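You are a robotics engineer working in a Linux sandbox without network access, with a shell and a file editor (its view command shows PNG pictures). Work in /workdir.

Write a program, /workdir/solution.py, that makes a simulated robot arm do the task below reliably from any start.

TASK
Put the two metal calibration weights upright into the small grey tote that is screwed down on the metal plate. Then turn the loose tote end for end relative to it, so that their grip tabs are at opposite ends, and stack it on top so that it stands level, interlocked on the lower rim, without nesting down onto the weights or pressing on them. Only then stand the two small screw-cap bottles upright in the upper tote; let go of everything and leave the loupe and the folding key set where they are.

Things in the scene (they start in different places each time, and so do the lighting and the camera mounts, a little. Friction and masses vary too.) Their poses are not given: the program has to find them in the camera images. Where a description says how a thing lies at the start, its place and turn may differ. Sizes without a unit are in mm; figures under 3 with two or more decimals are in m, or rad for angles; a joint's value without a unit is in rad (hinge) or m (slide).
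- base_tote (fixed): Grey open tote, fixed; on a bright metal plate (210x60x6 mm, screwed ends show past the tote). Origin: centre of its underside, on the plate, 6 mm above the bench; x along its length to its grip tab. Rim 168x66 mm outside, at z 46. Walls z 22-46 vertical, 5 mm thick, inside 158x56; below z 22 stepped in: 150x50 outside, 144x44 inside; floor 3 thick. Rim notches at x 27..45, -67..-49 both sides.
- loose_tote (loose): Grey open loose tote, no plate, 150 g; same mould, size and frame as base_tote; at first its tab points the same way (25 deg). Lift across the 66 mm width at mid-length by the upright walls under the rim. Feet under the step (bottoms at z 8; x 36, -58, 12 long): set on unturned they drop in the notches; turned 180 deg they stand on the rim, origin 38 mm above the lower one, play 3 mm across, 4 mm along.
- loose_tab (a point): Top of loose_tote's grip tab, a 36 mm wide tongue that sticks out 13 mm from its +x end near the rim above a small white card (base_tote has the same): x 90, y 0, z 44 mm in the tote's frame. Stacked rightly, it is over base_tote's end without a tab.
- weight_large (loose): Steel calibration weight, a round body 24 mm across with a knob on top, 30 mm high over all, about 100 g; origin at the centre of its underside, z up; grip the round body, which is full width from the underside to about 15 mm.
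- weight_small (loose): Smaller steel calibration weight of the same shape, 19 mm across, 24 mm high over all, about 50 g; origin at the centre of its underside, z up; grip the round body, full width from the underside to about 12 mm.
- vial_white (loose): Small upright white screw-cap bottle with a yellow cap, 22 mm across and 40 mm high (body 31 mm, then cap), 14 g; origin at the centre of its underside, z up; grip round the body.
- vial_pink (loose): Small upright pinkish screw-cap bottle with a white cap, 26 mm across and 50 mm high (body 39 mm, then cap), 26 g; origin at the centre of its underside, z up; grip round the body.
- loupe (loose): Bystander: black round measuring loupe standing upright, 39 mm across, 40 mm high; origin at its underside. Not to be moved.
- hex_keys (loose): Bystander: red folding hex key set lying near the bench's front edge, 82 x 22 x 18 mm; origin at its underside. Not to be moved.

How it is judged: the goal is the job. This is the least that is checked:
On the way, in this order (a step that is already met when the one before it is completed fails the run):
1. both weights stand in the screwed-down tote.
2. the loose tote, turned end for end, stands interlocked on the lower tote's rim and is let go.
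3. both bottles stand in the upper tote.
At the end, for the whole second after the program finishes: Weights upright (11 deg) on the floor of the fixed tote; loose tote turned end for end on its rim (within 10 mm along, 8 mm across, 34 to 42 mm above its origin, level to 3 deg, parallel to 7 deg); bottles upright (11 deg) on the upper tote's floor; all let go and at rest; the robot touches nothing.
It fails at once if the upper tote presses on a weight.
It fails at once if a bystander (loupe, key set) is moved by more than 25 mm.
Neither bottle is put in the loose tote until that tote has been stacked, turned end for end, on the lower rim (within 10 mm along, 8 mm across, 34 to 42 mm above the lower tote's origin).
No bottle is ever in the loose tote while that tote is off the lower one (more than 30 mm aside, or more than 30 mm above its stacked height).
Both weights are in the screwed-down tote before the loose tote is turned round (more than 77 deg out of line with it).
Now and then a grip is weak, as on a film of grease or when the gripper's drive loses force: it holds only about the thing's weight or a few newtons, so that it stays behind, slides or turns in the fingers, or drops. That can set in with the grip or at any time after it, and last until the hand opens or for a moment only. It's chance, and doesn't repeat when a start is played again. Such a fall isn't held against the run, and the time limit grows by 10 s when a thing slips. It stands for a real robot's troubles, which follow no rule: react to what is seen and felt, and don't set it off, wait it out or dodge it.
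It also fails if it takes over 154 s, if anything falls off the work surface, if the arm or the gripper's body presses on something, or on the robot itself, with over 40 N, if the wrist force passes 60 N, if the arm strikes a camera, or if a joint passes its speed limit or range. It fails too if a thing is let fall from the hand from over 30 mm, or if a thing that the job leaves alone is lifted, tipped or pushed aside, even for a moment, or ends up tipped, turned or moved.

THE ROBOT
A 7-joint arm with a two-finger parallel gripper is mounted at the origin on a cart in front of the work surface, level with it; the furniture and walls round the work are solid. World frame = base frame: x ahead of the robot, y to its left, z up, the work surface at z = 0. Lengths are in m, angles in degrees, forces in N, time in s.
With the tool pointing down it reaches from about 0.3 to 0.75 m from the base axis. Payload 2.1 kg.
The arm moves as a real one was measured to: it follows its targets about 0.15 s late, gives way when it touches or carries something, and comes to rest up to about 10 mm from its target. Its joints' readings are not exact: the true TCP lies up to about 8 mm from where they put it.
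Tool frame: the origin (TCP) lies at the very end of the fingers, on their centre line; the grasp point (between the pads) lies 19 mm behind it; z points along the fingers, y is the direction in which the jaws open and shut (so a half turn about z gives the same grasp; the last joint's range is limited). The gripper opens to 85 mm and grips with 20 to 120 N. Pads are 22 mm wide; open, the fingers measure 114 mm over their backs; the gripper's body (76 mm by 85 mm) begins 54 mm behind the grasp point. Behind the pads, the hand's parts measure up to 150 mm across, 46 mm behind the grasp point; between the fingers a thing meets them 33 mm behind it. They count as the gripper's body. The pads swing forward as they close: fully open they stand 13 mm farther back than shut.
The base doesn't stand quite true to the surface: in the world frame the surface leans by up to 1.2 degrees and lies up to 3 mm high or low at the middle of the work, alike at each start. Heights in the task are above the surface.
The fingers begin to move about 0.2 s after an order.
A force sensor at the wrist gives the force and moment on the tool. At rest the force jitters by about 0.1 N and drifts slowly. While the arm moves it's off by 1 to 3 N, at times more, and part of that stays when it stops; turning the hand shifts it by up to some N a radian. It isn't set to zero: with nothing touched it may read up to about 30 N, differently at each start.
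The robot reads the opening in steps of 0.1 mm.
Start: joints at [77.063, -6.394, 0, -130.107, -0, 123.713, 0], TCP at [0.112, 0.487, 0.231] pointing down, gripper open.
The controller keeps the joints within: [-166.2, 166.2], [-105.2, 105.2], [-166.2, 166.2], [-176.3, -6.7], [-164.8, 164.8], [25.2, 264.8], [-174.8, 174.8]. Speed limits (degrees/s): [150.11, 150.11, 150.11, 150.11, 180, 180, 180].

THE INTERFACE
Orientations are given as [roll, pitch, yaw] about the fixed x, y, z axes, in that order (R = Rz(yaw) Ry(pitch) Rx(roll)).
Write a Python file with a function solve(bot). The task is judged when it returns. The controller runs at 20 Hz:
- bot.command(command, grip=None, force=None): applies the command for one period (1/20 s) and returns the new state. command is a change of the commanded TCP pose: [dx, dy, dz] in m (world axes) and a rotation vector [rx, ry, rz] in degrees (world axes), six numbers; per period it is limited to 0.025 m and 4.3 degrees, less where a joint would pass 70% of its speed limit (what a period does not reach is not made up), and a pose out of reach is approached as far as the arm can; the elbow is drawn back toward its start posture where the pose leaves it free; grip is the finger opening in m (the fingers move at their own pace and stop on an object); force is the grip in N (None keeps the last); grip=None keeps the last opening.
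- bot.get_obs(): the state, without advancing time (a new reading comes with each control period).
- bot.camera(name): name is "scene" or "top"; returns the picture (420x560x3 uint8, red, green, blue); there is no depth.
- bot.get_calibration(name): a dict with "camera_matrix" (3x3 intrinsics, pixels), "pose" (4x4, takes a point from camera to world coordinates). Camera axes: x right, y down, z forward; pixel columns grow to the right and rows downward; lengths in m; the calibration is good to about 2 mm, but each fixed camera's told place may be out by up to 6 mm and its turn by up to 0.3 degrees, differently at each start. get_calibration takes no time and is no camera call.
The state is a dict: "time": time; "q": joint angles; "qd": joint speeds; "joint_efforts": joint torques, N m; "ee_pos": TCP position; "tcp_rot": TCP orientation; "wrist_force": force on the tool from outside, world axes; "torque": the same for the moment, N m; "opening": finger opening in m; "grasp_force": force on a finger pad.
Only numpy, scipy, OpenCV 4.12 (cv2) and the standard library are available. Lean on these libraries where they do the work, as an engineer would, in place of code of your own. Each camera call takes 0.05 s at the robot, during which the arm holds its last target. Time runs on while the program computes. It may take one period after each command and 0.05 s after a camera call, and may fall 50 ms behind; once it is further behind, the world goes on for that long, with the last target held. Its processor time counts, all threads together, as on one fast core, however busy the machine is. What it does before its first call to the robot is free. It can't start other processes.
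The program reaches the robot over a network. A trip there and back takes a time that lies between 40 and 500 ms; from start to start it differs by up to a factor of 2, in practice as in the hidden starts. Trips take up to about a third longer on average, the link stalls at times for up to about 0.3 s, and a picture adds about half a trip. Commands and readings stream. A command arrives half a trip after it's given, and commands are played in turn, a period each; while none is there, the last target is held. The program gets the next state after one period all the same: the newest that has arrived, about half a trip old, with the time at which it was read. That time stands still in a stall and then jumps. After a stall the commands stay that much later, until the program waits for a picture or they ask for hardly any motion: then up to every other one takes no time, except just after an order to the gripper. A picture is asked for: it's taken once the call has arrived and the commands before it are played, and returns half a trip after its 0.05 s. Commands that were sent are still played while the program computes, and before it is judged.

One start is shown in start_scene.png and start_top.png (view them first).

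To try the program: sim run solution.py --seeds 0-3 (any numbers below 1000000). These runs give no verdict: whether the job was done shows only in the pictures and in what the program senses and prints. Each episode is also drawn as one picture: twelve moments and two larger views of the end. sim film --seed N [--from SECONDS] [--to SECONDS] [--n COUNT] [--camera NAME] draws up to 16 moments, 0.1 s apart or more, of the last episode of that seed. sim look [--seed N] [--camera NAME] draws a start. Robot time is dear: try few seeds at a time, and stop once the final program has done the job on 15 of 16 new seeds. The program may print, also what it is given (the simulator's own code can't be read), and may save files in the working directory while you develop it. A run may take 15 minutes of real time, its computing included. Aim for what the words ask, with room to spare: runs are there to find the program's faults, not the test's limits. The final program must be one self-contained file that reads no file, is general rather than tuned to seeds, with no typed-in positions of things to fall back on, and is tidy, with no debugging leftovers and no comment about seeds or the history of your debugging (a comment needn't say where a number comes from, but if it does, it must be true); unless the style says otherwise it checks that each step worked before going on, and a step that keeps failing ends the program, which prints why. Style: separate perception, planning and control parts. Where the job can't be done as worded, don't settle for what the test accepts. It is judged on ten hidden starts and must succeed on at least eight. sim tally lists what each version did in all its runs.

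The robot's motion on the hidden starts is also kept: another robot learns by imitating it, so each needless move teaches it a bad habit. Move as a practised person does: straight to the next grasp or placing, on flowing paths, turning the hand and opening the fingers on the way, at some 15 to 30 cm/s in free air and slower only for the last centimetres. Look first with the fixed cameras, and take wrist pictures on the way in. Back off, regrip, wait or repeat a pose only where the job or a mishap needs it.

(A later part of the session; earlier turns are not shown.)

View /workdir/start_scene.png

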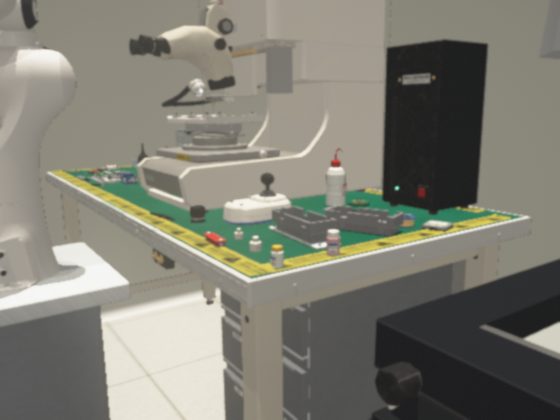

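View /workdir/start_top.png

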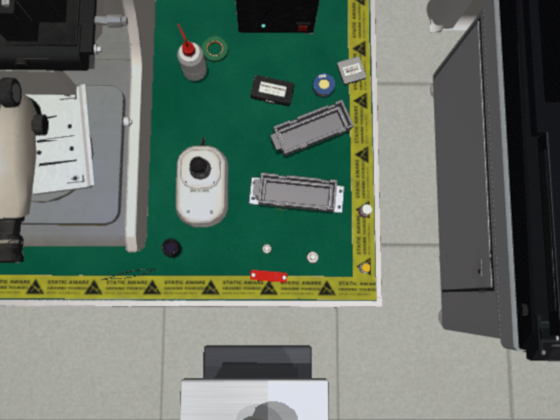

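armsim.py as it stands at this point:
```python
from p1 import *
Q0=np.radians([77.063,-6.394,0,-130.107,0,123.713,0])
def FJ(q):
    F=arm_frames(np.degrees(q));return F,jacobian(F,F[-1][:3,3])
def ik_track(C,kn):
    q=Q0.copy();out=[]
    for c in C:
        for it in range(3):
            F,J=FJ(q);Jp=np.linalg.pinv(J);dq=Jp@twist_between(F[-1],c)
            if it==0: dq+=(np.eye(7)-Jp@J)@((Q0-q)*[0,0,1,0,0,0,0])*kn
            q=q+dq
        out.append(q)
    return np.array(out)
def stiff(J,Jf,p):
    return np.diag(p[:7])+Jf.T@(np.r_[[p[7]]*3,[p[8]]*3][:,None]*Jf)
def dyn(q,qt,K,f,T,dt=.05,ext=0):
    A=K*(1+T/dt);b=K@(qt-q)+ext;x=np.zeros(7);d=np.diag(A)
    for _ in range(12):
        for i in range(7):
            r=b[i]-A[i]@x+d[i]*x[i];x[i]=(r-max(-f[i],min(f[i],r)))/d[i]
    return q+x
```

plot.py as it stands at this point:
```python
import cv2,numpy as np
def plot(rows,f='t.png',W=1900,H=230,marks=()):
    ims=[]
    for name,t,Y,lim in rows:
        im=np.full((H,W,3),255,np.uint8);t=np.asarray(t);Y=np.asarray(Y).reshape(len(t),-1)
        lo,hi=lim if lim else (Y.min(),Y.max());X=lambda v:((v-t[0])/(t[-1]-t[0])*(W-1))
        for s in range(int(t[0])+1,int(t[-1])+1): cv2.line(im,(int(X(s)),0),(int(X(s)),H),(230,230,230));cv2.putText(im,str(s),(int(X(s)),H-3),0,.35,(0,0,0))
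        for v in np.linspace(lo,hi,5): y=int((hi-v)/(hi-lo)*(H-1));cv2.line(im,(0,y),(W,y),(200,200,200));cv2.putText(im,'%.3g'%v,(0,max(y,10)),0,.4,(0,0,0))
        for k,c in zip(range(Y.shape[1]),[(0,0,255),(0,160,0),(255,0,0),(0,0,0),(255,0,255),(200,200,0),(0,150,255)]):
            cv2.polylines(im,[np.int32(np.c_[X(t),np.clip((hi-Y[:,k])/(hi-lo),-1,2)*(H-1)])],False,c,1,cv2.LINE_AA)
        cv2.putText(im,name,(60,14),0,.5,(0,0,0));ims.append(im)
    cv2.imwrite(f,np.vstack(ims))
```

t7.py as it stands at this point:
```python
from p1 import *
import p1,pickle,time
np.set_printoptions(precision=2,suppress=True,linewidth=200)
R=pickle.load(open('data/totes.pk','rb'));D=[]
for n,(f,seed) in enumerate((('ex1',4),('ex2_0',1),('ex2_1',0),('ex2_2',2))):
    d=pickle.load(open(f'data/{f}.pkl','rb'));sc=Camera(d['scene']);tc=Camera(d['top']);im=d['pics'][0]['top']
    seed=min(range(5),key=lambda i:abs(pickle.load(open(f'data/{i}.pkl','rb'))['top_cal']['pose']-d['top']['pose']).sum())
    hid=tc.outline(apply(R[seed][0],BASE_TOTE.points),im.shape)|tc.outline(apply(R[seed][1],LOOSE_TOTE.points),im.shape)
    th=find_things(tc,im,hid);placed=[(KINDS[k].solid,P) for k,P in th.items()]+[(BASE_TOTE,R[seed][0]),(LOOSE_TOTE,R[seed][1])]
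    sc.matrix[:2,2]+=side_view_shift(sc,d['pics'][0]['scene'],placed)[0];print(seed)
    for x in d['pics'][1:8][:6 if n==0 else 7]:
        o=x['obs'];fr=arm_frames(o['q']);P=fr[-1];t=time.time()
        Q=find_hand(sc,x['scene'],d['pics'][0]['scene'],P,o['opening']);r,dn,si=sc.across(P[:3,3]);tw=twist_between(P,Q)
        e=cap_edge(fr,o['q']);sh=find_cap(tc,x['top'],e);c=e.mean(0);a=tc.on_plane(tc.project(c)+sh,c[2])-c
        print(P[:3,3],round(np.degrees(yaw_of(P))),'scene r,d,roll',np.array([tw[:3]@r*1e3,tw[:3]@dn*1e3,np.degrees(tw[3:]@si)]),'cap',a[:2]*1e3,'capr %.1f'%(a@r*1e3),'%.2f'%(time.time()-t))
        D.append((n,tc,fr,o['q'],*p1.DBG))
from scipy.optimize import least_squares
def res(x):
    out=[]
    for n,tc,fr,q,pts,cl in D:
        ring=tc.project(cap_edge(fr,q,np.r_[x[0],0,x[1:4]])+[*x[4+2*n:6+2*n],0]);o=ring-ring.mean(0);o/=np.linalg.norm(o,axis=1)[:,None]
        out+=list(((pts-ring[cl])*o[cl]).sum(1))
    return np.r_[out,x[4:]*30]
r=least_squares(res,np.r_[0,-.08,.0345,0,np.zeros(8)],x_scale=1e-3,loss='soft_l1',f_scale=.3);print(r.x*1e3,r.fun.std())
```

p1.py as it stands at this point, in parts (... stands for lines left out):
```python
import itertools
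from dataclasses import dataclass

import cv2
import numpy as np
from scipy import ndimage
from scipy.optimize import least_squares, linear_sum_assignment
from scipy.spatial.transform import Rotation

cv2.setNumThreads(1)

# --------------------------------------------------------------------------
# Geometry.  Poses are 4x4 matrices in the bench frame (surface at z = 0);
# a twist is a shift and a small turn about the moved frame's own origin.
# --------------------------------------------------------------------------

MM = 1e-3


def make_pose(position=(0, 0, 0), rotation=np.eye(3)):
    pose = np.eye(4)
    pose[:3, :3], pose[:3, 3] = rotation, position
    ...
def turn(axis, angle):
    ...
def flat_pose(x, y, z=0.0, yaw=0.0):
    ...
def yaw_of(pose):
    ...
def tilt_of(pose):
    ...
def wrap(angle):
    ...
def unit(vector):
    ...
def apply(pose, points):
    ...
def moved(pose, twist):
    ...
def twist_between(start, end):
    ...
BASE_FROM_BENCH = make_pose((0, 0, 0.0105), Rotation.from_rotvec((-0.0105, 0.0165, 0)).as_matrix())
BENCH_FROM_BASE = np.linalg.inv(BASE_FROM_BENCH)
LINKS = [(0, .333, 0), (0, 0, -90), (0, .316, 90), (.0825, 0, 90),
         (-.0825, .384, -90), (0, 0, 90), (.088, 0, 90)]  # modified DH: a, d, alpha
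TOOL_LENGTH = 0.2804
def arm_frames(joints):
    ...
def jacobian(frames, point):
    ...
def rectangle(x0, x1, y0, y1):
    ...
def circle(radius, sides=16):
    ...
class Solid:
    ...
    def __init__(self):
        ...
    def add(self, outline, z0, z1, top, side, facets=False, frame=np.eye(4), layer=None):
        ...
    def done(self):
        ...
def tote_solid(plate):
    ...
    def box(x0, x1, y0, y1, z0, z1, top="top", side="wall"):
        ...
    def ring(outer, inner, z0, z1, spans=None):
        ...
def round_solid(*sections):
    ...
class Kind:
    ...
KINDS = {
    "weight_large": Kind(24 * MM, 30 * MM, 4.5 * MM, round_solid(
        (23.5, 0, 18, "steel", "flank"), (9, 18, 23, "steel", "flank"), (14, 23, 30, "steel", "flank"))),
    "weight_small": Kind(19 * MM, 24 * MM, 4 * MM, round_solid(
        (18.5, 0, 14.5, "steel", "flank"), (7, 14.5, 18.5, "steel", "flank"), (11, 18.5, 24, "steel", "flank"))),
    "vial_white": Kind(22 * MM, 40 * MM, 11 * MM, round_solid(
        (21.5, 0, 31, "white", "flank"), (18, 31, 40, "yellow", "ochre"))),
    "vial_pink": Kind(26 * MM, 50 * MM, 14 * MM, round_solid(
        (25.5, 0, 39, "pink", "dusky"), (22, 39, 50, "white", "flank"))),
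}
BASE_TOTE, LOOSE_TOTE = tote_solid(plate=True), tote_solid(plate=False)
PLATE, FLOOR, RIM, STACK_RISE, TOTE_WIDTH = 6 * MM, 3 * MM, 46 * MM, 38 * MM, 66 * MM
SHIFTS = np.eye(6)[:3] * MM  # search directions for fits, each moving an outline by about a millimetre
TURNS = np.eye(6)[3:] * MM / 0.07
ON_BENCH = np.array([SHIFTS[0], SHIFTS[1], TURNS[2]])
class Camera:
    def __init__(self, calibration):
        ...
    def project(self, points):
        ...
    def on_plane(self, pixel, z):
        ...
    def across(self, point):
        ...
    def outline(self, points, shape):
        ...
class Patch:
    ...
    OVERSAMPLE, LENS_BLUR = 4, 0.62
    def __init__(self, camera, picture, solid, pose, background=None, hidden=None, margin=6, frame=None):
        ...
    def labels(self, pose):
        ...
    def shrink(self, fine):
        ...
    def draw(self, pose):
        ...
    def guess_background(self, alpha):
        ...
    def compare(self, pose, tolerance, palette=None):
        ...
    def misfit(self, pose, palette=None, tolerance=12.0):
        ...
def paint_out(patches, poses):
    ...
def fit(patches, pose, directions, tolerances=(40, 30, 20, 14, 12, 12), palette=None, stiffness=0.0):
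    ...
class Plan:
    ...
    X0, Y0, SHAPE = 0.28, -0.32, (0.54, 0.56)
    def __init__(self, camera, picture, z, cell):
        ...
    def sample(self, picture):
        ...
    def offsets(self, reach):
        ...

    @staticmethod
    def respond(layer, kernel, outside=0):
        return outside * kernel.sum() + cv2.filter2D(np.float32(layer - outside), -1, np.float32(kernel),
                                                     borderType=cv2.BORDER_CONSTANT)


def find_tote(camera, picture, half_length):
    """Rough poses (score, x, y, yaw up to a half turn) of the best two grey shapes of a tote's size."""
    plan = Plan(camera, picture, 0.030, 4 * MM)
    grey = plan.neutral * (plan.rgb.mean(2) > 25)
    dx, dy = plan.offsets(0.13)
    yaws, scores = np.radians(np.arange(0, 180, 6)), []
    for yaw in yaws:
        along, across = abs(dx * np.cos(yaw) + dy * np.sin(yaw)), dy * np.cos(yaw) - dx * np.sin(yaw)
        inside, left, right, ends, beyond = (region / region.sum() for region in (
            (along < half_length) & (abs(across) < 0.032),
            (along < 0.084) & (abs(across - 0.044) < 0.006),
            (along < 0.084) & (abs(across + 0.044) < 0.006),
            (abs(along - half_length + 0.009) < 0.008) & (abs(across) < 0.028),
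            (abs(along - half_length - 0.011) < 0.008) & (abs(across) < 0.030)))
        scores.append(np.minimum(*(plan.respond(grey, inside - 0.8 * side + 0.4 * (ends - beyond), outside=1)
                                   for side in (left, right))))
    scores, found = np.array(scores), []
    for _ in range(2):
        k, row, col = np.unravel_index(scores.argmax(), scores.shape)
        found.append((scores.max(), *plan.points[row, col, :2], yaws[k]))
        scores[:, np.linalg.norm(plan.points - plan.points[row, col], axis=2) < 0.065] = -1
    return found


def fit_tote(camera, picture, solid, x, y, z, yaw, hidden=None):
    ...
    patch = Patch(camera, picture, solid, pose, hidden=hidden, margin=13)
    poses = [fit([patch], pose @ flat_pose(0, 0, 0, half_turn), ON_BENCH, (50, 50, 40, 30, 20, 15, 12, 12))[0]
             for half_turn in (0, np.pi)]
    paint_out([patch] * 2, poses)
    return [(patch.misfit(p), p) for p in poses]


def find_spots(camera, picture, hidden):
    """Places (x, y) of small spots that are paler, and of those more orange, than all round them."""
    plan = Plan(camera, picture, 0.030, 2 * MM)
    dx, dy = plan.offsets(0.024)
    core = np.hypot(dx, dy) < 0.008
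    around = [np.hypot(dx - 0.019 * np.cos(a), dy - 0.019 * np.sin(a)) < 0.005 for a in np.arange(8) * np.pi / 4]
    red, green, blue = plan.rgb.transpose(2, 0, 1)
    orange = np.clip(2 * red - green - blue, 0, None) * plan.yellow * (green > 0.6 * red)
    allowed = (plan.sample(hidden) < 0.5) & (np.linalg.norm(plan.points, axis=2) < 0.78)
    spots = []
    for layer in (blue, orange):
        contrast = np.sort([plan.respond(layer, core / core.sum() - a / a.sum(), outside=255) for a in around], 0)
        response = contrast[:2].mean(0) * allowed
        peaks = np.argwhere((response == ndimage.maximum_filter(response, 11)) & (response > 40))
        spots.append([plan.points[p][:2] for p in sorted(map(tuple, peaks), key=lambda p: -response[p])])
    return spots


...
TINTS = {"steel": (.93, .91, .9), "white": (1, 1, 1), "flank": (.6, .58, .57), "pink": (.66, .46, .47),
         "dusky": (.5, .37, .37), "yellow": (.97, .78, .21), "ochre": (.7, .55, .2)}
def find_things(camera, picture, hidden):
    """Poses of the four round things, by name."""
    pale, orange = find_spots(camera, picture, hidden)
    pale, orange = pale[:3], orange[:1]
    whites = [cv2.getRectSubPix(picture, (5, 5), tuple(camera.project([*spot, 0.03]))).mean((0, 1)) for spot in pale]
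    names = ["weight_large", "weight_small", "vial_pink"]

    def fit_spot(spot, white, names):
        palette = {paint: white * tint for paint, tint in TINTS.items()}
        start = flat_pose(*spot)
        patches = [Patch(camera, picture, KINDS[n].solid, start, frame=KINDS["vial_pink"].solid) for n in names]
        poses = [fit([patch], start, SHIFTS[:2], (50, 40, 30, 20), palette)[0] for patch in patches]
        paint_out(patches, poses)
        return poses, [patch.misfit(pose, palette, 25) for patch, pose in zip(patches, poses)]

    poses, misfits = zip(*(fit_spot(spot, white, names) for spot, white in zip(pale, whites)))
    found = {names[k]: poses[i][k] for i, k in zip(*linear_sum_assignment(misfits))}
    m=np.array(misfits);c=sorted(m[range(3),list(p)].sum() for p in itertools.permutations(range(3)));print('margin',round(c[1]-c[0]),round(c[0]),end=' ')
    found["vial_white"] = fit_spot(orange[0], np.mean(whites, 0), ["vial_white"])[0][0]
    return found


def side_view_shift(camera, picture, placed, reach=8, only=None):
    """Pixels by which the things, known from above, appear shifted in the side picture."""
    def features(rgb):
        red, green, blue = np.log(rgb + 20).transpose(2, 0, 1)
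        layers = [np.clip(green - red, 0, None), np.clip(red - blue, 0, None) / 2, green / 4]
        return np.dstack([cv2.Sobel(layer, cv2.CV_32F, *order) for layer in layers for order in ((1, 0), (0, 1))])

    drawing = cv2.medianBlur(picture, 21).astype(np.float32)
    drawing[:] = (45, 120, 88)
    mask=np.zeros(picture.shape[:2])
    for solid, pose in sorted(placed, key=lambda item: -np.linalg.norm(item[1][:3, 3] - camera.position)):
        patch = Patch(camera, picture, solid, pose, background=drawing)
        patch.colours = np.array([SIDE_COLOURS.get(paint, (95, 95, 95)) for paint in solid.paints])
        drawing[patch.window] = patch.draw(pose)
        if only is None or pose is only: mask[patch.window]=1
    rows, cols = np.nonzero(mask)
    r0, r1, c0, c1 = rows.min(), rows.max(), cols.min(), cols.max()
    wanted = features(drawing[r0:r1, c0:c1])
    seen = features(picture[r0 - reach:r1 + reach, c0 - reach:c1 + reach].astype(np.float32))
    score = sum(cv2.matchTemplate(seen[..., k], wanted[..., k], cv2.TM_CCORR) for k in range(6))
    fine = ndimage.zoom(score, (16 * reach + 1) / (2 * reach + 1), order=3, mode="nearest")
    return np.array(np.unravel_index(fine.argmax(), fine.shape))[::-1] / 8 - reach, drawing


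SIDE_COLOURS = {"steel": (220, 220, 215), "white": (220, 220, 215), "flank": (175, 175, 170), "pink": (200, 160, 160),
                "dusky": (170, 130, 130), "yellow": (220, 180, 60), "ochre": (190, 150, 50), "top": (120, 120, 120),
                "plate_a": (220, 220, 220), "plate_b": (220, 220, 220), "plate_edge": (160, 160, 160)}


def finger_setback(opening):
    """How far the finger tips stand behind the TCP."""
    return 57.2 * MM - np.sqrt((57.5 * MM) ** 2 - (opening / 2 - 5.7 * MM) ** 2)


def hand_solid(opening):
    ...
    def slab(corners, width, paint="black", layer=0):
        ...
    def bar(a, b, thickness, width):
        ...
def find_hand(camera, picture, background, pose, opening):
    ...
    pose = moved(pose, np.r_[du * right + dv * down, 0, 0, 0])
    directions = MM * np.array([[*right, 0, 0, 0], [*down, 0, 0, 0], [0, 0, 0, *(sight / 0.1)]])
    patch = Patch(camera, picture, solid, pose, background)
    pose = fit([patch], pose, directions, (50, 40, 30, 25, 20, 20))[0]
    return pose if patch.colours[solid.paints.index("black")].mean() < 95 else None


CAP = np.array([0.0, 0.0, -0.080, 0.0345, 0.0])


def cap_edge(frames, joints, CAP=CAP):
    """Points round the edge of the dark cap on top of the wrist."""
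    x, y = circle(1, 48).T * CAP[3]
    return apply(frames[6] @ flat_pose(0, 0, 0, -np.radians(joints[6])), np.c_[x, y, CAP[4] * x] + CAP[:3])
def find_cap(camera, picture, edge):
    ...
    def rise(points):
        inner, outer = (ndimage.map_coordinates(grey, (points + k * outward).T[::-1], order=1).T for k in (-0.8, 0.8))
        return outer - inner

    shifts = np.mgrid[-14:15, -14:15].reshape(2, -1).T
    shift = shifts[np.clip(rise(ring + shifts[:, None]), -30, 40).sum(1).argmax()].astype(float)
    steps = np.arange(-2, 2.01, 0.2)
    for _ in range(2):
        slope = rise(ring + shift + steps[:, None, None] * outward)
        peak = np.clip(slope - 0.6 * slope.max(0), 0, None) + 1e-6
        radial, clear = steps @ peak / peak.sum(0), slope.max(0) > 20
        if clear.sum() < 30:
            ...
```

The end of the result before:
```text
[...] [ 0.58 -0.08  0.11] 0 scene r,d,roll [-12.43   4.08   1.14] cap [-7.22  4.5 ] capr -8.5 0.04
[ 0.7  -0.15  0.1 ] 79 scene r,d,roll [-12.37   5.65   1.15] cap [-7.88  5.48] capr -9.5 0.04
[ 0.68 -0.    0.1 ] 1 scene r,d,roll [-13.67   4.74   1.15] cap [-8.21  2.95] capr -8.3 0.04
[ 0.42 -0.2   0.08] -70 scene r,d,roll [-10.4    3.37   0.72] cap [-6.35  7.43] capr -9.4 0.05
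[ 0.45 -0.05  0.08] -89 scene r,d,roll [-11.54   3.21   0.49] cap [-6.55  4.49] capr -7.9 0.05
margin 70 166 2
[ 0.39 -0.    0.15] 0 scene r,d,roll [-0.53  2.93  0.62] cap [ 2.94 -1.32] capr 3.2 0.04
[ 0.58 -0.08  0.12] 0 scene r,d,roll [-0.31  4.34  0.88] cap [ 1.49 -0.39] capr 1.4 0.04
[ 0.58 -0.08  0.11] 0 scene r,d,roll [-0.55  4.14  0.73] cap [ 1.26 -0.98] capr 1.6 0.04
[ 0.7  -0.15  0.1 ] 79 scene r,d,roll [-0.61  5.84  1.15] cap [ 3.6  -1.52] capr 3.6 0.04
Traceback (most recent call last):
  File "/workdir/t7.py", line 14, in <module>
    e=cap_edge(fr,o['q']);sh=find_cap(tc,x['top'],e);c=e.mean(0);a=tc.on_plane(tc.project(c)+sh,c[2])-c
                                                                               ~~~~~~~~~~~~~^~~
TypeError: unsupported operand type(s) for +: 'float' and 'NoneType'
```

```bash
cd /workdir; sed -i 's/if clear.sum() < 30/if clear.sum() < 22/; s/slope.max(0) > 20/slope.max(0) > 15/' p1.py
python3 - <<'E'
s=open('/workdir/t7.py').read()
s=s.replace("D.append((n,tc,fr,o['q'],*p1.DBG))","D.append((n,tc,fr,o['q'],*p1.DBG,sc,Q,o['joint_efforts']));print('   ',p1.DBG[1].sum(),end='')")
s=s[:s.index('def res')]+'''pickle.dump(D,open('data/D.pk','wb'))
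'''
open('/workdir/t7.py','w').write(s)
E
export OPENBLAS_NUM_THREADS=1; python3 t7.py | tail -7
cat > t8.py <<'E'
from p1 import *
import pickle
np.set_printoptions(precision=2,suppress=True,linewidth=200)
D=pickle.load(open('data/D.pk','rb'));N=max(d[0] for d in D)+1
for sj in (.0003,.003):
  sg=np.r_[.005,.02,.005,.3,[.008]*7,.0005,.0005,.0005,.003,.003,.002];x0=np.r_[0,-.08,.0345,0,np.zeros(13)];G=len(sg)
  sl=np.r_[[sj]*7,.006,.006,.001,.002,.002,.0007,.0007,.002,.002];M=len(sl)
  def res(z,show=False):
    g=x0+z[:G]*sg;out=[];O=[]
    for n,tc,fr,q,pts,cl,sc,Q,eff in D:
        l=z[G+M*n:G+M*n+M]*sl;dq=g[4:11]+l[:7];dq[[1,3,5]]-=g[11:14]*(eff[[1,3,5]]-[-32,23,2.4])
        F=arm_frames(q+np.degrees(dq));sh=l[7:10]+g[14:17]*[0,0,1]
        F=[moved(f,np.r_[sh+np.cross([0,0,l[15]],f[:3,3]-[.5,-.1,0]),0,0,l[15]]) for f in F]
        e=cap_edge(F,q,np.r_[g[0],0,g[1:4]]);ring=tc.project(e+np.r_[l[10:12]*e[0,2],0]);o=ring-ring.mean(0);o/=np.linalg.norm(o,axis=1)[:,None]
        a=((pts-ring[cl])*o[cl]).sum(1);out+=list(a/.3/3)
        r,dn,si=sc.across(Q[:3,3]);up=make_pose((0,0,-.09));tw=twist_between(F[-1]@up,Q@up)
        b=np.array([tw[:3]@r-l[12],tw[:3]@dn-l[13],tw[3:]@si-l[14]]);out+=list(b/[.0004,.0005,.003])
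        O.append([*np.linalg.lstsq(o[cl],a)[0]*1.5,a.std(),*b*1e3])
    if show: print(np.std(O,0),np.mean(O,0))
    return np.r_[out,z]
  r=least_squares(res,np.zeros(G+M*N),loss='soft_l1',f_scale=1.5);res(r.x,True);g=x0+r.x[:G]*sg
  print(sj,r.cost,g[:4]*1e3,np.degrees(g[4:11]),g[11:]*1e3);print((r.x[G:].reshape(N,M)*sl*1e3))
E
python3 t8.py
```

```text
    48[ 0.58 -0.08  0.12] 0 scene r,d,roll [-0.31  4.34  0.88] cap [ 1.49 -0.39] capr 1.4 0.06
    42[ 0.58 -0.08  0.11] 0 scene r,d,roll [-0.55  4.14  0.73] cap [ 1.2  -0.98] capr 1.5 0.05
    44[ 0.7  -0.15  0.1 ] 79 scene r,d,roll [-0.61  5.84  1.15] cap [ 3.63 -1.52] capr 3.7 0.05
    34[ 0.68 -0.    0.1 ] 1 scene r,d,roll [0.14 5.04 1.02] cap [ 2.03 -2.12] capr 2.9 0.04
    32[ 0.42 -0.2   0.08] -70 scene r,d,roll [-1.81  3.57  0.67] cap [1.63 1.13] capr 0.7 0.05
    48[ 0.45 -0.05  0.08] -89 scene r,d,roll [-0.46  3.11  0.46] cap [ 1.62 -0.63] capr 1.7 0.05
    48[0.37 0.36 0.29 0.61 0.52 4.07] [ 0.07 -0.14  0.52  0.01  0.03 -0.11]
0.0003 267.80440172050476 [ -1.61 -73.94  33.77 117.51] [-0.18  0.2  -0.   -0.39  0.42 -0.28 -0.21] [0.08 0.03 0.2  0.   0.   1.55]
[[-0.02 -0.04 -0.03  0.02 -0.01  0.02 -0.01 -4.17  2.29 -0.07  2.43 -1.38 -0.99  0.2  -1.21 -1.12]
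 [-0.03  0.15 -0.06 -0.1   0.01 -0.05  0.01  4.5  -0.74  0.33  1.15  2.63  0.23  0.07  3.06 -1.52]
 [ 0.04  0.03  0.08  0.02  0.06  0.    0.   -3.9   6.55 -1.15  3.54 -1.16 -0.46 -0.78  0.58  2.2 ]
 [ 0.   -0.13  0.01  0.05 -0.05  0.02 -0.    4.75 -0.09  1.36  2.05  1.97 -0.13  1.64 -1.75  0.06]]
[0.36 0.35 0.29 0.49 0.45 3.95] [ 0.07 -0.14  0.51  0.01  0.02 -0.04]
0.003 258.68226341825067 [ -1.52 -73.93  33.77 118.47] [-0.18  0.18 -0.   -0.38  0.4  -0.25 -0.15] [ 0.08  0.02  0.19  0.   -0.    1.48]
[[-0.61 -0.99 -1.56 -0.31 -0.69 -0.28 -0.86 -4.05  3.02 -0.33  2.7  -1.17 -1.18  0.33 -0.47 -0.42]
 [-0.61  2.5  -1.13 -1.13  0.13 -0.63  0.45  4.96 -0.1   1.56  0.08  2.63  0.42 -0.21  1.16 -0.31]
 [ 1.18  0.76  2.85  0.14  6.53  1.56 -0.19 -4.3   5.   -1.17  3.88 -0.52 -0.33 -0.58 -0.23  0.37]
 [-0.35 -1.64  0.16  0.45 -2.68 -1.18  0.24  4.27 -0.13  0.52  2.92  1.55 -0.21  1.83 -0.1  -0.21]]
```

```bash
cd /workdir; cat > a_head.py <<'E'
"""Weights into the fixed tote, the loose tote stacked on it end for end, bottles into the upper tote.

Perception fits solid models to the two fixed cameras and keeps the arm's readings
in line with them; planning picks grasps, places and heights; control flies the
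hand along those with friction compensation and guarded touch-downs.
"""
E
python3 - <<'E'
s=open('/workdir/p1.py').read()
s=s.replace("import itertools\nfrom","from collections import deque\nfrom")
# tote search
a=s.index('def find_tote(');b=s.index('def find_spots')
s=s[:a]+'''def tote_candidates(plan, half_length):
    """(score, x, y, yaw up to a half turn) of the two grey shapes most like a tote of this length."""
    grey = plan.neutral * (plan.rgb.mean(2) > 25)
    dx, dy = plan.offsets(0.13)
    yaws, scores = np.radians(np.arange(0, 180, 6)), []
    for yaw in yaws:
        along, across = abs(dx * np.cos(yaw) + dy * np.sin(yaw)), dy * np.cos(yaw) - dx * np.sin(yaw)
        inside, left, right, ends, beyond = (region / region.sum() for region in (
            (along < half_length) & (abs(across) < 0.032),
            (along < 0.084) & (abs(across - 0.044) < 0.006),
            (along < 0.084) & (abs(across + 0.044) < 0.006),
            (abs(along - half_length + 0.009) < 0.008) & (abs(across) < 0.028),
            (abs(along - half_length - 0.011) < 0.008) & (abs(across) < 0.030)))
        scores.append(np.minimum(*(plan.respond(grey, inside - 0.8 * side + 0.4 * (ends - beyond), outside=1)
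                                   for side in (left, right))))
    scores, found = np.array(scores), []
    for _ in range(2):
        k, row, col = np.unravel_index(scores.argmax(), scores.shape)
        found.append((scores.max(), *plan.points[row, col, :2], yaws[k]))
        scores[:, np.linalg.norm(plan.points - plan.points[row, col], axis=2) < 0.065] = -1
    return found


def fit_tote(camera, picture, solid, x, y, yaw, z):
    """Pose of a tote standing level at height z, its tab at whichever end fits better."""
    pose = flat_pose(x, y, z, yaw)
    patch = Patch(camera, picture, solid, pose, margin=13)
    poses = [fit([patch], pose @ flat_pose(0, 0, 0, half_turn), ON_BENCH, (50, 50, 40, 30, 20, 15, 12, 12))[0]
             for half_turn in (0, np.pi)]
    paint_out([patch] * 2, poses)
    return min(poses, key=patch.misfit)


def find_totes(camera, picture):
    """Poses of the fixed and of the loose tote, both standing on the bench."""
    plan = Plan(camera, picture, 0.030, 4 * MM)
    pairs = [(base, loose) for base in tote_candidates(plan, 0.105) for loose in tote_candidates(plan, 0.086)
             if np.hypot(base[1] - loose[1], base[2] - loose[2]) > 0.06]
    base, loose = max(pairs, key=lambda pair: pair[0][0] + pair[1][0])
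    if min(base[0], loose[0]) < 0.7:
        raise GiveUp("the two totes are not to be seen")
    return (fit_tote(camera, picture, BASE_TOTE, *base[1:], PLATE),
            fit_tote(camera, picture, LOOSE_TOTE, *loose[1:], 0.0))


'''+s[b:]
s=s.replace("    pairs = [(base, loose) for base in tote_candidates(plan, 0.105) for loose in tote_candidates(plan, 0.086)\n","    pairs = [(base, loose) for base, loose in product(tote_candidates(plan, 0.105), tote_candidates(plan, 0.086))\n").replace("from dataclasses import dataclass\n","from dataclasses import dataclass\nfrom itertools import product\n")
s=s.replace("cv2.setNumThreads(1)\n",'''cv2.setNumThreads(1)


class GiveUp(Exception):
    """The job cannot go on; the message says why."""

''')
import re
s=re.sub(r"    m=np.array\(misfits\).*\n","",s)
s=s.replace("    pale, orange = pale[:3], orange[:1]\n","    if len(pale) < 3 or not orange:\n        raise GiveUp(\"the weights and bottles are not all to be seen\")\n    pale = pale[:3]\n")
s=s.replace(", reach=8, only=None)",", reach=12)").replace('''    drawing = cv2.medianBlur(picture, 21).astype(np.float32)
    drawing[:] = (45, 120, 88)
    mask=np.zeros(picture.shape[:2])
''','''    drawing = np.full(picture.shape, MAT_COLOUR, np.float32)
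''').replace("        if only is None or pose is only: mask[patch.window]=1\n    rows, cols = np.nonzero(mask)\n    r0, r1, c0, c1 = rows.min(), rows.max(), cols.min(), cols.max()","    rows, cols = np.nonzero(abs(drawing - MAT_COLOUR).sum(2) > 1)\n    r0, r1, c0, c1 = rows.min() - 3, rows.max() + 4, cols.min() - 3, cols.max() + 4").replace("/ 8 - reach, drawing","/ 8 - reach")
a=s.index('SIDE_COLOURS = {');b=s.index('def finger_setback');blk=s[a:b];s=s[:a]+s[b:]
s=s.replace("def side_view_shift","MAT_COLOUR = (45, 120, 88)\n"+blk+"def side_view_shift")
s=s.replace("CAP = np.array([0.0, 0.0, -0.080, 0.0345, 0.0])","CAP = np.array([-0.0016, 0.0, -0.074, 0.0338, 0.118])")
s+='''

def arm_outline(camera, shape, frames):
    """Mask of the part of the top picture that the arm may hide."""
    ball = np.vstack([np.c_[circle(r, 10), np.full(10, z)] for r, z in ((0.7, -0.7), (1, 0), (0.7, 0.7))])
    limbs = [[(frames[6], (0, 0, -0.050), 0.046), (frames[6], (0, 0, 0.070), 0.050)],
             [(frames[6], (0, 0, 0.075), 0.035), (frames[6], (0.045, 0.045, 0.080), 0.040)],
             [(frames[6], (0, 0, -0.020), 0.040), (frames[4], (0, -0.010, 0), 0.056)],
             [(frames[4], (0, 0, 0), 0.058), (frames[4], (0, 0.080, 0), 0.052)],
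             [(frames[4], (0, 0.085, 0), 0.045), (frames[4], (0, 0.060, -0.170), 0.040)],
             [(frames[4], (0, 0.020, -0.170), 0.060), (frames[3], (0, 0, 0), 0.110)],
             [(frames[7], (0, -0.055, -0.075), 0.022), (frames[7], (0, 0.055, -0.075), 0.022)]]
    return np.any([camera.outline(np.vstack([apply(frame, at) + ball * radius for frame, at, radius in limb]), shape)
                   for limb in limbs], 0)


class HandEye:
    """Kalman filter for where the hand really is among the things that the top camera has placed.

    State: seven joint offsets; shift (3) and turn (1) of the bench as seen; slant of the top
    camera's rays (2); what is left of the side camera's error (right, down, roll).
    """
    JOINT_OFFSETS = np.radians([-0.18, 0.2, 0, -0.39, 0.42, -0.28, -0.2])

    def __init__(self):
        self.state = np.r_[self.JOINT_OFFSETS, 0, 0, 1.5 * MM, np.zeros(6)]
        self.covariance = np.diag(np.r_[[0.002] * 7, 7 * MM, 7 * MM, 2 * MM, 0.003, 0.002, 0.002, MM, MM, 0.004] ** 2)

    @staticmethod
    def effect(frames, point):
        """Twist at a point of the hand per unit of each state."""
        effect = np.zeros((6, 16))
        effect[:, :7] = jacobian(frames, point)
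        effect[:3, 7:10] = np.eye(3)
        effect[:, 10] = -point[1], point[0] - 0.5, 0, 0, 0, 1
        return effect

    def correction(self, frames):
        return self.effect(frames, frames[-1][:3, 3]) @ self.state

    def update(self, rows, values, errors):
        """Take in a measurement, unless it is far from what is expected."""
        spread = rows @ self.covariance @ rows.T + np.diag(np.square(errors))
        surprise = values - rows @ self.state
        print('  surprise',np.round(surprise*1e3,1))#DBG
        if surprise @ np.linalg.solve(spread, surprise) > 30:
            return False
        gain = self.covariance @ rows.T @ np.linalg.inv(spread)
        self.state = self.state + gain @ surprise
        self.covariance = self.covariance - gain @ rows @ self.covariance
        return True

    def see_cap(self, camera, picture, joints):
        frames = arm_frames(joints)
        edge = cap_edge(frames, joints)
        centre = edge.mean(0)
        axes = np.array(camera.across(centre)[:2])
        effect = self.effect(frames, centre)[:3]
        effect[:2, 11:13] = np.eye(2) * centre[2]
        expected = effect @ self.state
        shift = find_cap(camera, picture, edge + expected)
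        if shift is None:
            return False
        seen = camera.on_plane(camera.project(centre + expected) + shift, centre[2])
        return self.update(axes @ effect, axes @ (seen - centre), (0.8 * MM, 0.8 * MM))

    def see_hand(self, camera, picture, background, joints, opening):
        frames = arm_frames(joints)
        seen = find_hand(camera, picture, background, moved(frames[-1], self.correction(frames)), opening)
        if seen is None:
            return False
        to_middle = make_pose((0, 0, -0.09))
        middle = frames[-1] @ to_middle
        right, down, sight = camera.across(middle[:3, 3])
        axes = np.array([[*right, 0, 0, 0], [*down, 0, 0, 0], [0, 0, 0, *sight]])
        rows = axes @ self.effect(frames, middle[:3, 3])
        rows[:, 13:] = np.eye(3)
        return self.update(rows, axes @ twist_between(middle, seen @ to_middle), (0.7 * MM, 0.7 * MM, 0.007))


def find_clutter(camera, picture):
    """Points on top of whatever else stands on the bench, for the fingers to keep clear of."""
    plan = Plan(camera, picture, 0.020, 3 * MM)
    red, green, blue = plan.rgb.transpose(2, 0, 1)
    bench = np.zeros(red.shape, np.uint8)
    cv2.fillConvexPoly(bench, cv2.convexHull(cv2.findNonZero(np.uint8(ndimage.binary_opening(
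        (plan.mat > 0.9) & (green > blue) | (plan.yellow > 0.9), iterations=2)))), 1)
    disc = np.hypot(*plan.offsets(0.0125)) < 0.0125
    bulky = ndimage.binary_opening(((plan.neutral > 0.5) | (blue > green)) & (bench > 0), disc)
    keys = ndimage.binary_opening(red > 2 * green + 20)
    return np.vstack([plan.points[ndimage.binary_dilation(bulky)] + (0, 0, 0.028), plan.points[keys]])
'''
open('/workdir/p1.py','w').write(s)
E
cat > p3.py <<'E'


# --------------------------------------------------------------------------
# Control
# --------------------------------------------------------------------------

PERIOD = 0.05
CRUISE, TURN_RATE, RAMP = 0.27, np.radians(72), 0.45  # m/s, rad/s, s
CLIMB, SINK, CREEP, VERTICAL_ACCELERATION = 0.20, 0.14, 0.022, 0.7


class Slipped(Exception):
    """The fingers no longer hold what they carried."""


def progress(duration):
    """Shares of a move done after each period, with soft start and stop."""
    times = (np.arange(max(2, round(duration / PERIOD))) + 0.5) * PERIOD
    speed = np.sin(np.pi / 2 * np.clip(np.minimum(times, times[::-1]) / RAMP, 0, 1)) ** 2
    return np.cumsum(speed) / speed.sum()


class Arm:
    """Makes the hand, as the cameras place it, follow a goal pose."""
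    # The arm's compliance and dry friction, fitted to slow test moves.
    JOINT_STIFFNESS = np.diag([24, 47, 37, 16, 24, 27, 9.0])
    FLANGE_STIFFNESS = np.diag([800, 800, 800, 10, 10, 10.0])
    FRICTION = np.array([0.56, 1.9, 0.55, 0.62, 0.61, 0.85, 0.30])
    BIAS = np.array([0.2, 0.94, 0.3, -0.43, -0.04, -0.14, 0])
    DEAD_ZONE = np.array([1, 1, 1, 1, 2, 2, 3]) * 0.0012

    def __init__(self, bot, hand_eye):
        self.bot, self.hand_eye = bot, hand_eye
        self.read(bot.get_obs())
        self.sent = self.frames[-1]
        self.position, self.yaw, self.lean = self.pose[:3, 3].copy(), yaw_of(self.pose), np.eye(3)
        self.rise = 0.0
        self.push, self.trim = np.zeros(6), np.zeros(6)
        self.goals = deque([self.goal] * 10, 10)
        self.forces = deque([self.state["wrist_force"]] * 8, 8)
        self.order = {}
        self.least_opening = None
        self.miss = np.zeros(6)

    @property
    def goal(self):
        return make_pose(self.position, self.lean @ turn("z", self.yaw) @ np.diag([1, -1, -1]))

    @property
    def opening(self):
        return self.state["opening"]

    def read(self, state):
        self.state = state
        self.frames = arm_frames(state["q"])
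        self.correction = self.hand_eye.correction(self.frames)
        self.pose = moved(self.frames[-1], self.correction)

    def grip(self, opening, force=None):
        """Order the fingers with the next command."""
        self.order = {"grip": opening, "force": force}

    def friction_push(self):
        """Lead of the target that overcomes most of the joints' friction on their way to the goal."""
        tool = jacobian(self.frames, self.frames[-1][:3, 3])
        flange = jacobian(self.frames, apply(self.frames[6], (0, 0, 0.107)))
        inverse = np.linalg.pinv(tool)
        elbow_drift = (np.eye(7) - inverse @ tool)[:, 2] * -0.2 * np.radians(self.state["q"][2])
        to_go = inverse @ twist_between(self.pose, self.goal) + elbow_drift
        torque = 0.85 * self.FRICTION * np.clip(to_go / self.DEAD_ZONE, -1, 1) - self.BIAS
        return tool @ np.linalg.solve(self.JOINT_STIFFNESS + flange.T @ self.FLANGE_STIFFNESS @ flange, torque)

    def step(self, touching=False):
        """Send one period's command; while touching, the corrections stay as they are."""
        self.goals.append(self.goal)
        if not touching:
            self.push += 0.5 * (self.friction_push() - self.push)
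            # The readings are late, so they are compared with the nearest of the earlier goals.
            misses = np.array([twist_between(self.pose, goal) for goal in list(self.goals)[:6]])
            self.miss = misses[np.linalg.norm(misses * (1, 1, 1, 0.3, 0.3, 0.3), axis=1).argmin()]
            travel = twist_between(self.goals[0], self.goals[-1])
            if np.linalg.norm(travel[:2]) < 0.02 and np.linalg.norm(travel[3:]) < 0.08:
                gain = 0.08 * np.array([1, 1, abs(travel[2]) < 0.02, 1, 1, 1])
                limit = np.array([8 * MM] * 3 + [0.02] * 3)
                self.trim = np.clip(self.trim + gain * np.clip(self.miss, -limit / 2, limit / 2), -limit, limit)
            else:
                self.trim *= 0.9
        change = twist_between(self.sent, moved(self.goal, self.push + self.trim - self.correction))
        change /= max(1, np.linalg.norm(change[:3]) / 0.02, np.linalg.norm(change[3:]) / np.radians(4.1))
        self.sent = moved(self.sent, change)
        to_base = BASE_FROM_BENCH[:3, :3]
        order, self.order = self.order, {}
        self.read(self.bot.command(np.r_[to_base @ change[:3], np.degrees(to_base @ change[3:])], **order))
        self.forces.append(self.state["wrist_force"])
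        if self.least_opening is not None and self.opening < self.least_opening:
            self.least_opening = None
            raise Slipped

    def approach_height(self, height, speed, end_speed=0.0):
        """Move the goal one period toward a height, within the speed and acceleration limits."""
        gap = height - self.position[2]
        wanted = np.sign(gap) * min(speed, np.sqrt(end_speed ** 2 + 1.1 * VERTICAL_ACCELERATION * abs(gap)),
                                    max(end_speed, abs(gap) / PERIOD))
        self.rise += np.clip(wanted - self.rise, -VERTICAL_ACCELERATION * PERIOD, VERTICAL_ACCELERATION * PERIOD)
        self.position[2] += self.rise * PERIOD

    def fly(self, target, yaw, leave, cruise, opening=None):
        """Rise to the height `leave`, arc over at `cruise` and sink to the target, as one flowing move."""
        while self.position[2] + max(self.rise, 0) * 0.1 < leave:
            self.approach_height(max(cruise, leave + 0.005), CLIMB)
            self.step()
        if opening is not None:
            self.grip(opening)
        start, start_yaw = self.position.copy(), self.yaw
        way, middle = (target - start)[:2], (target + start)[:2] / 2
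        bulge = unit(middle) * max(0, 0.35 - np.linalg.norm(middle))
        shares = progress(max(np.linalg.norm(way) / CRUISE, abs(yaw - start_yaw) / TURN_RATE, 0.15) + RAMP)
        for count, share in enumerate(shares):
            self.position[:2] = start[:2] + share * way + 4 * share * (1 - share) * bulge
            self.yaw = start_yaw + share * (yaw - start_yaw)
            arriving = len(shares) - count <= 6
            self.approach_height(target[2] if arriving else max(cruise, start[2] + share * (cruise - start[2])),
                                 SINK if arriving else CLIMB)
            self.step()

    def settle(self, height, tolerance, patience=1.5, still=False):
        """Sink to a height, and stay there until the hand is in line with the goal to a tolerance."""
        for _ in range(int((patience + abs(height - self.position[2]) / SINK) / PERIOD)):
            error = twist_between(self.pose, self.goal)
            if np.linalg.norm(error[:2]) < tolerance and np.linalg.norm(error[3:]) < 10 * tolerance + 0.005:
                if not still or abs(self.pose[2, 3] - height) < 2.5 * MM and abs(self.state["qd"][1::2]).max() < 1.5:
                    return
            self.approach_height(height, SINK)
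            self.step()

    def lower(self, height, speed, until_touch=False):
        """Go down to a height, or with until_touch creep on a little past it; returns whether it touched."""
        touching_at = 3.0 if until_touch else 6.0
        end = height - 9 * MM if until_touch else height
        before = np.median(self.forces, 0)
        for _ in range(int(5 / PERIOD)):
            if not until_touch:
                self.approach_height(end, speed)
            elif self.position[2] > height + 6 * MM:
                self.approach_height(height + 6 * MM, speed, CREEP)
            else:
                self.approach_height(end, CREEP)
            pressed = self.state["wrist_force"][2] - before[2]
            self.step(touching=pressed > 2)
            if min(pressed, self.state["wrist_force"][2] - before[2]) > touching_at:
                self.position[2], self.rise = self.pose[2, 3], 0.0
                return True
            if self.pose[2, 3] < end + 1.2 * MM:
                break
        return False

    def wait_for_fingers(self, done, patience=1.5):
        for _ in range(int(patience / PERIOD)):
            earlier = self.opening
            self.step(touching=True)
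            if done(abs(self.opening - earlier) < 0.25 * MM):
                return
E
cat > t9.py <<'E'
import sys
exec(open('p1.py').read()+open('p3.py').read())
from armsim import FJ,stiff,dyn,Q0
from plot import plot
np.set_printoptions(precision=2,suppress=True,linewidth=200)
class Bot:
    def __init__(s,seed,delay):
        r=np.random.default_rng(seed);s.q=Q0.copy();s.qt=Q0.copy();s.C=FJ(s.q)[0][-1];s.h=deque([s.q]*delay,delay);s.t=0;s.qf=Q0.copy()
        s.p=np.array([24,47,37,16,24,27,9,800,10])*np.exp(r.normal(0,.12,9));s.f=Arm.FRICTION*np.exp(r.normal(0,.12,7));s.b=Arm.BIAS+r.normal(0,.12,7);s.log=[]
    def get_obs(s): return dict(q=np.degrees(s.h[0]),qd=np.degrees(s.h[1]-s.h[0])*20,wrist_force=np.zeros(3),opening=.08)
    def command(s,c,**k):
        R=BENCH_FROM_BASE[:3,:3];s.C=moved(s.C,np.r_[R@c[:3],R@np.radians(c[3:])])
        for it in range(3):
            F,J=FJ(s.qt);Jp=np.linalg.pinv(J);dq=Jp@twist_between(F[-1],s.C)
            if it==0: dq+=(np.eye(7)-Jp@J)[:,2]*-s.qt[2]*.04
            s.qt=s.qt+dq
        F,J=FJ(s.q);s.q=dyn(s.q,s.qt,stiff(0,jacobian(F,apply(F[6],(0,0,.107))),s.p),s.f,.05,ext=s.b);s.h.append(s.q)
        F=FJ(s.q)[0];s.log.append(np.r_[twist_between(arm.goal,moved(F[-1],arm.correction)),arm.position[2]]);return s.get_obs()
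rows=[]
for seed in range(3):
    bot=Bot(seed,4+seed);arm=Arm(bot,HandEye())
    for p,yaw in(((.42,-.1),0),((.68,-.08),5),((.45,-.2),-50),((.66,-.1),5),((.55,-.15),100),((.68,-.1),-85),((.42,.05),0)):
        arm.fly(np.r_[p,.06],np.radians(yaw),.06,.085);n=len(bot.log);arm.settle(.06,.003);n1=len(bot.log);e=bot.log[-1];arm.lower(.005,.1);print(n1-n,len(bot.log)-n1,e[:2]*1e3,bot.log[-1][:3]*1e3,np.degrees(bot.log[-1][3:6]))
        for i in range(8): arm.step()
    L=np.array(bot.log);t=np.arange(len(L))/20
    rows+=[('e',t,np.c_[L[:,:3]*1e3,L[:,6]*100],(-10,10)),('r',t,np.degrees(L[:,3:6]),(-2,2))]
plot(rows)
E
export OPENBLAS_NUM_THREADS=1; python3 t9.py
```

View /workdir/t.png

```text
3 19 [ 0.78 -0.27] [ 0.23 -0.44  0.29] [-0.06  0.01  0.07]
2 18 [-0.42 -0.82] [ 0.62 -0.44  0.21] [-0.14 -0.07  0.2 ]
2 18 [-0.41 -0.14] [ 0.52 -0.49  0.21] [-0.02  0.04  0.13]
2 18 [-0.26 -0.38] [0.69 0.37 0.17] [ 0.13 -0.09  0.03]
1 18 [0.28 0.37] [0.4  0.24 0.15] [ 0.1  -0.    0.03]
1 18 [ 0.2  -1.05] [0.67 0.62 0.18] [ 0.17 -0.1  -0.13]
2 18 [ 0.08 -0.61] [0.58 0.38 0.25] [ 0.05  0.05 -0.06]
4 20 [-0.43  0.53] [ 0.28 -0.31  0.61] [-0.02  0.01 -0.09]
5 19 [-1.1  -0.47] [0.38 0.13 0.14] [ 0.01 -0.08 -0.11]
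3 20 [-1.29  0.15] [ 0.58 -0.24  0.62] [ 0.02  0.04 -0.2 ]
5 20 [-0.89 -0.25] [ 0.33 -0.13  0.76] [ 0.   -0.09 -0.04]
3 20 [-1.25  0.46] [ 0.43 -0.4   0.35] [-0.01  0.06 -0.06]
3 20 [-1.04 -1.05] [0.14 0.18 0.28] [-0.03 -0.02 -0.03]
3 20 [-0.93 -0.35] [0.72 0.07 0.64] [-0.    0.07  0.14]
6 27 [-0.44  1.43] [ 0.28 -0.98  0.5 ] [-0.21  0.1   0.38]
9 21 [-0.46  0.06] [0.62 0.22 0.33] [ 0.03 -0.06 -0.01]
4 24 [-1.82  0.55] [ 0.49 -0.26  0.73] [-0.04  0.03  0.04]
8 22 [-0.62 -0.01] [ 0.69 -0.16  0.72] [-0.06 -0.08  0.03]
3 23 [-1.93  0.55] [ 0.5  -0.14  0.72] [0.   0.02 0.19]
6 21 [-1.06 -0.22] [ 0.32 -0.33  0.56] [-0.15  0.01  0.02]
4 25 [-1.73  0.41] [0.49 0.01 0.62] [ 0.02  0.02 -0.02]
```

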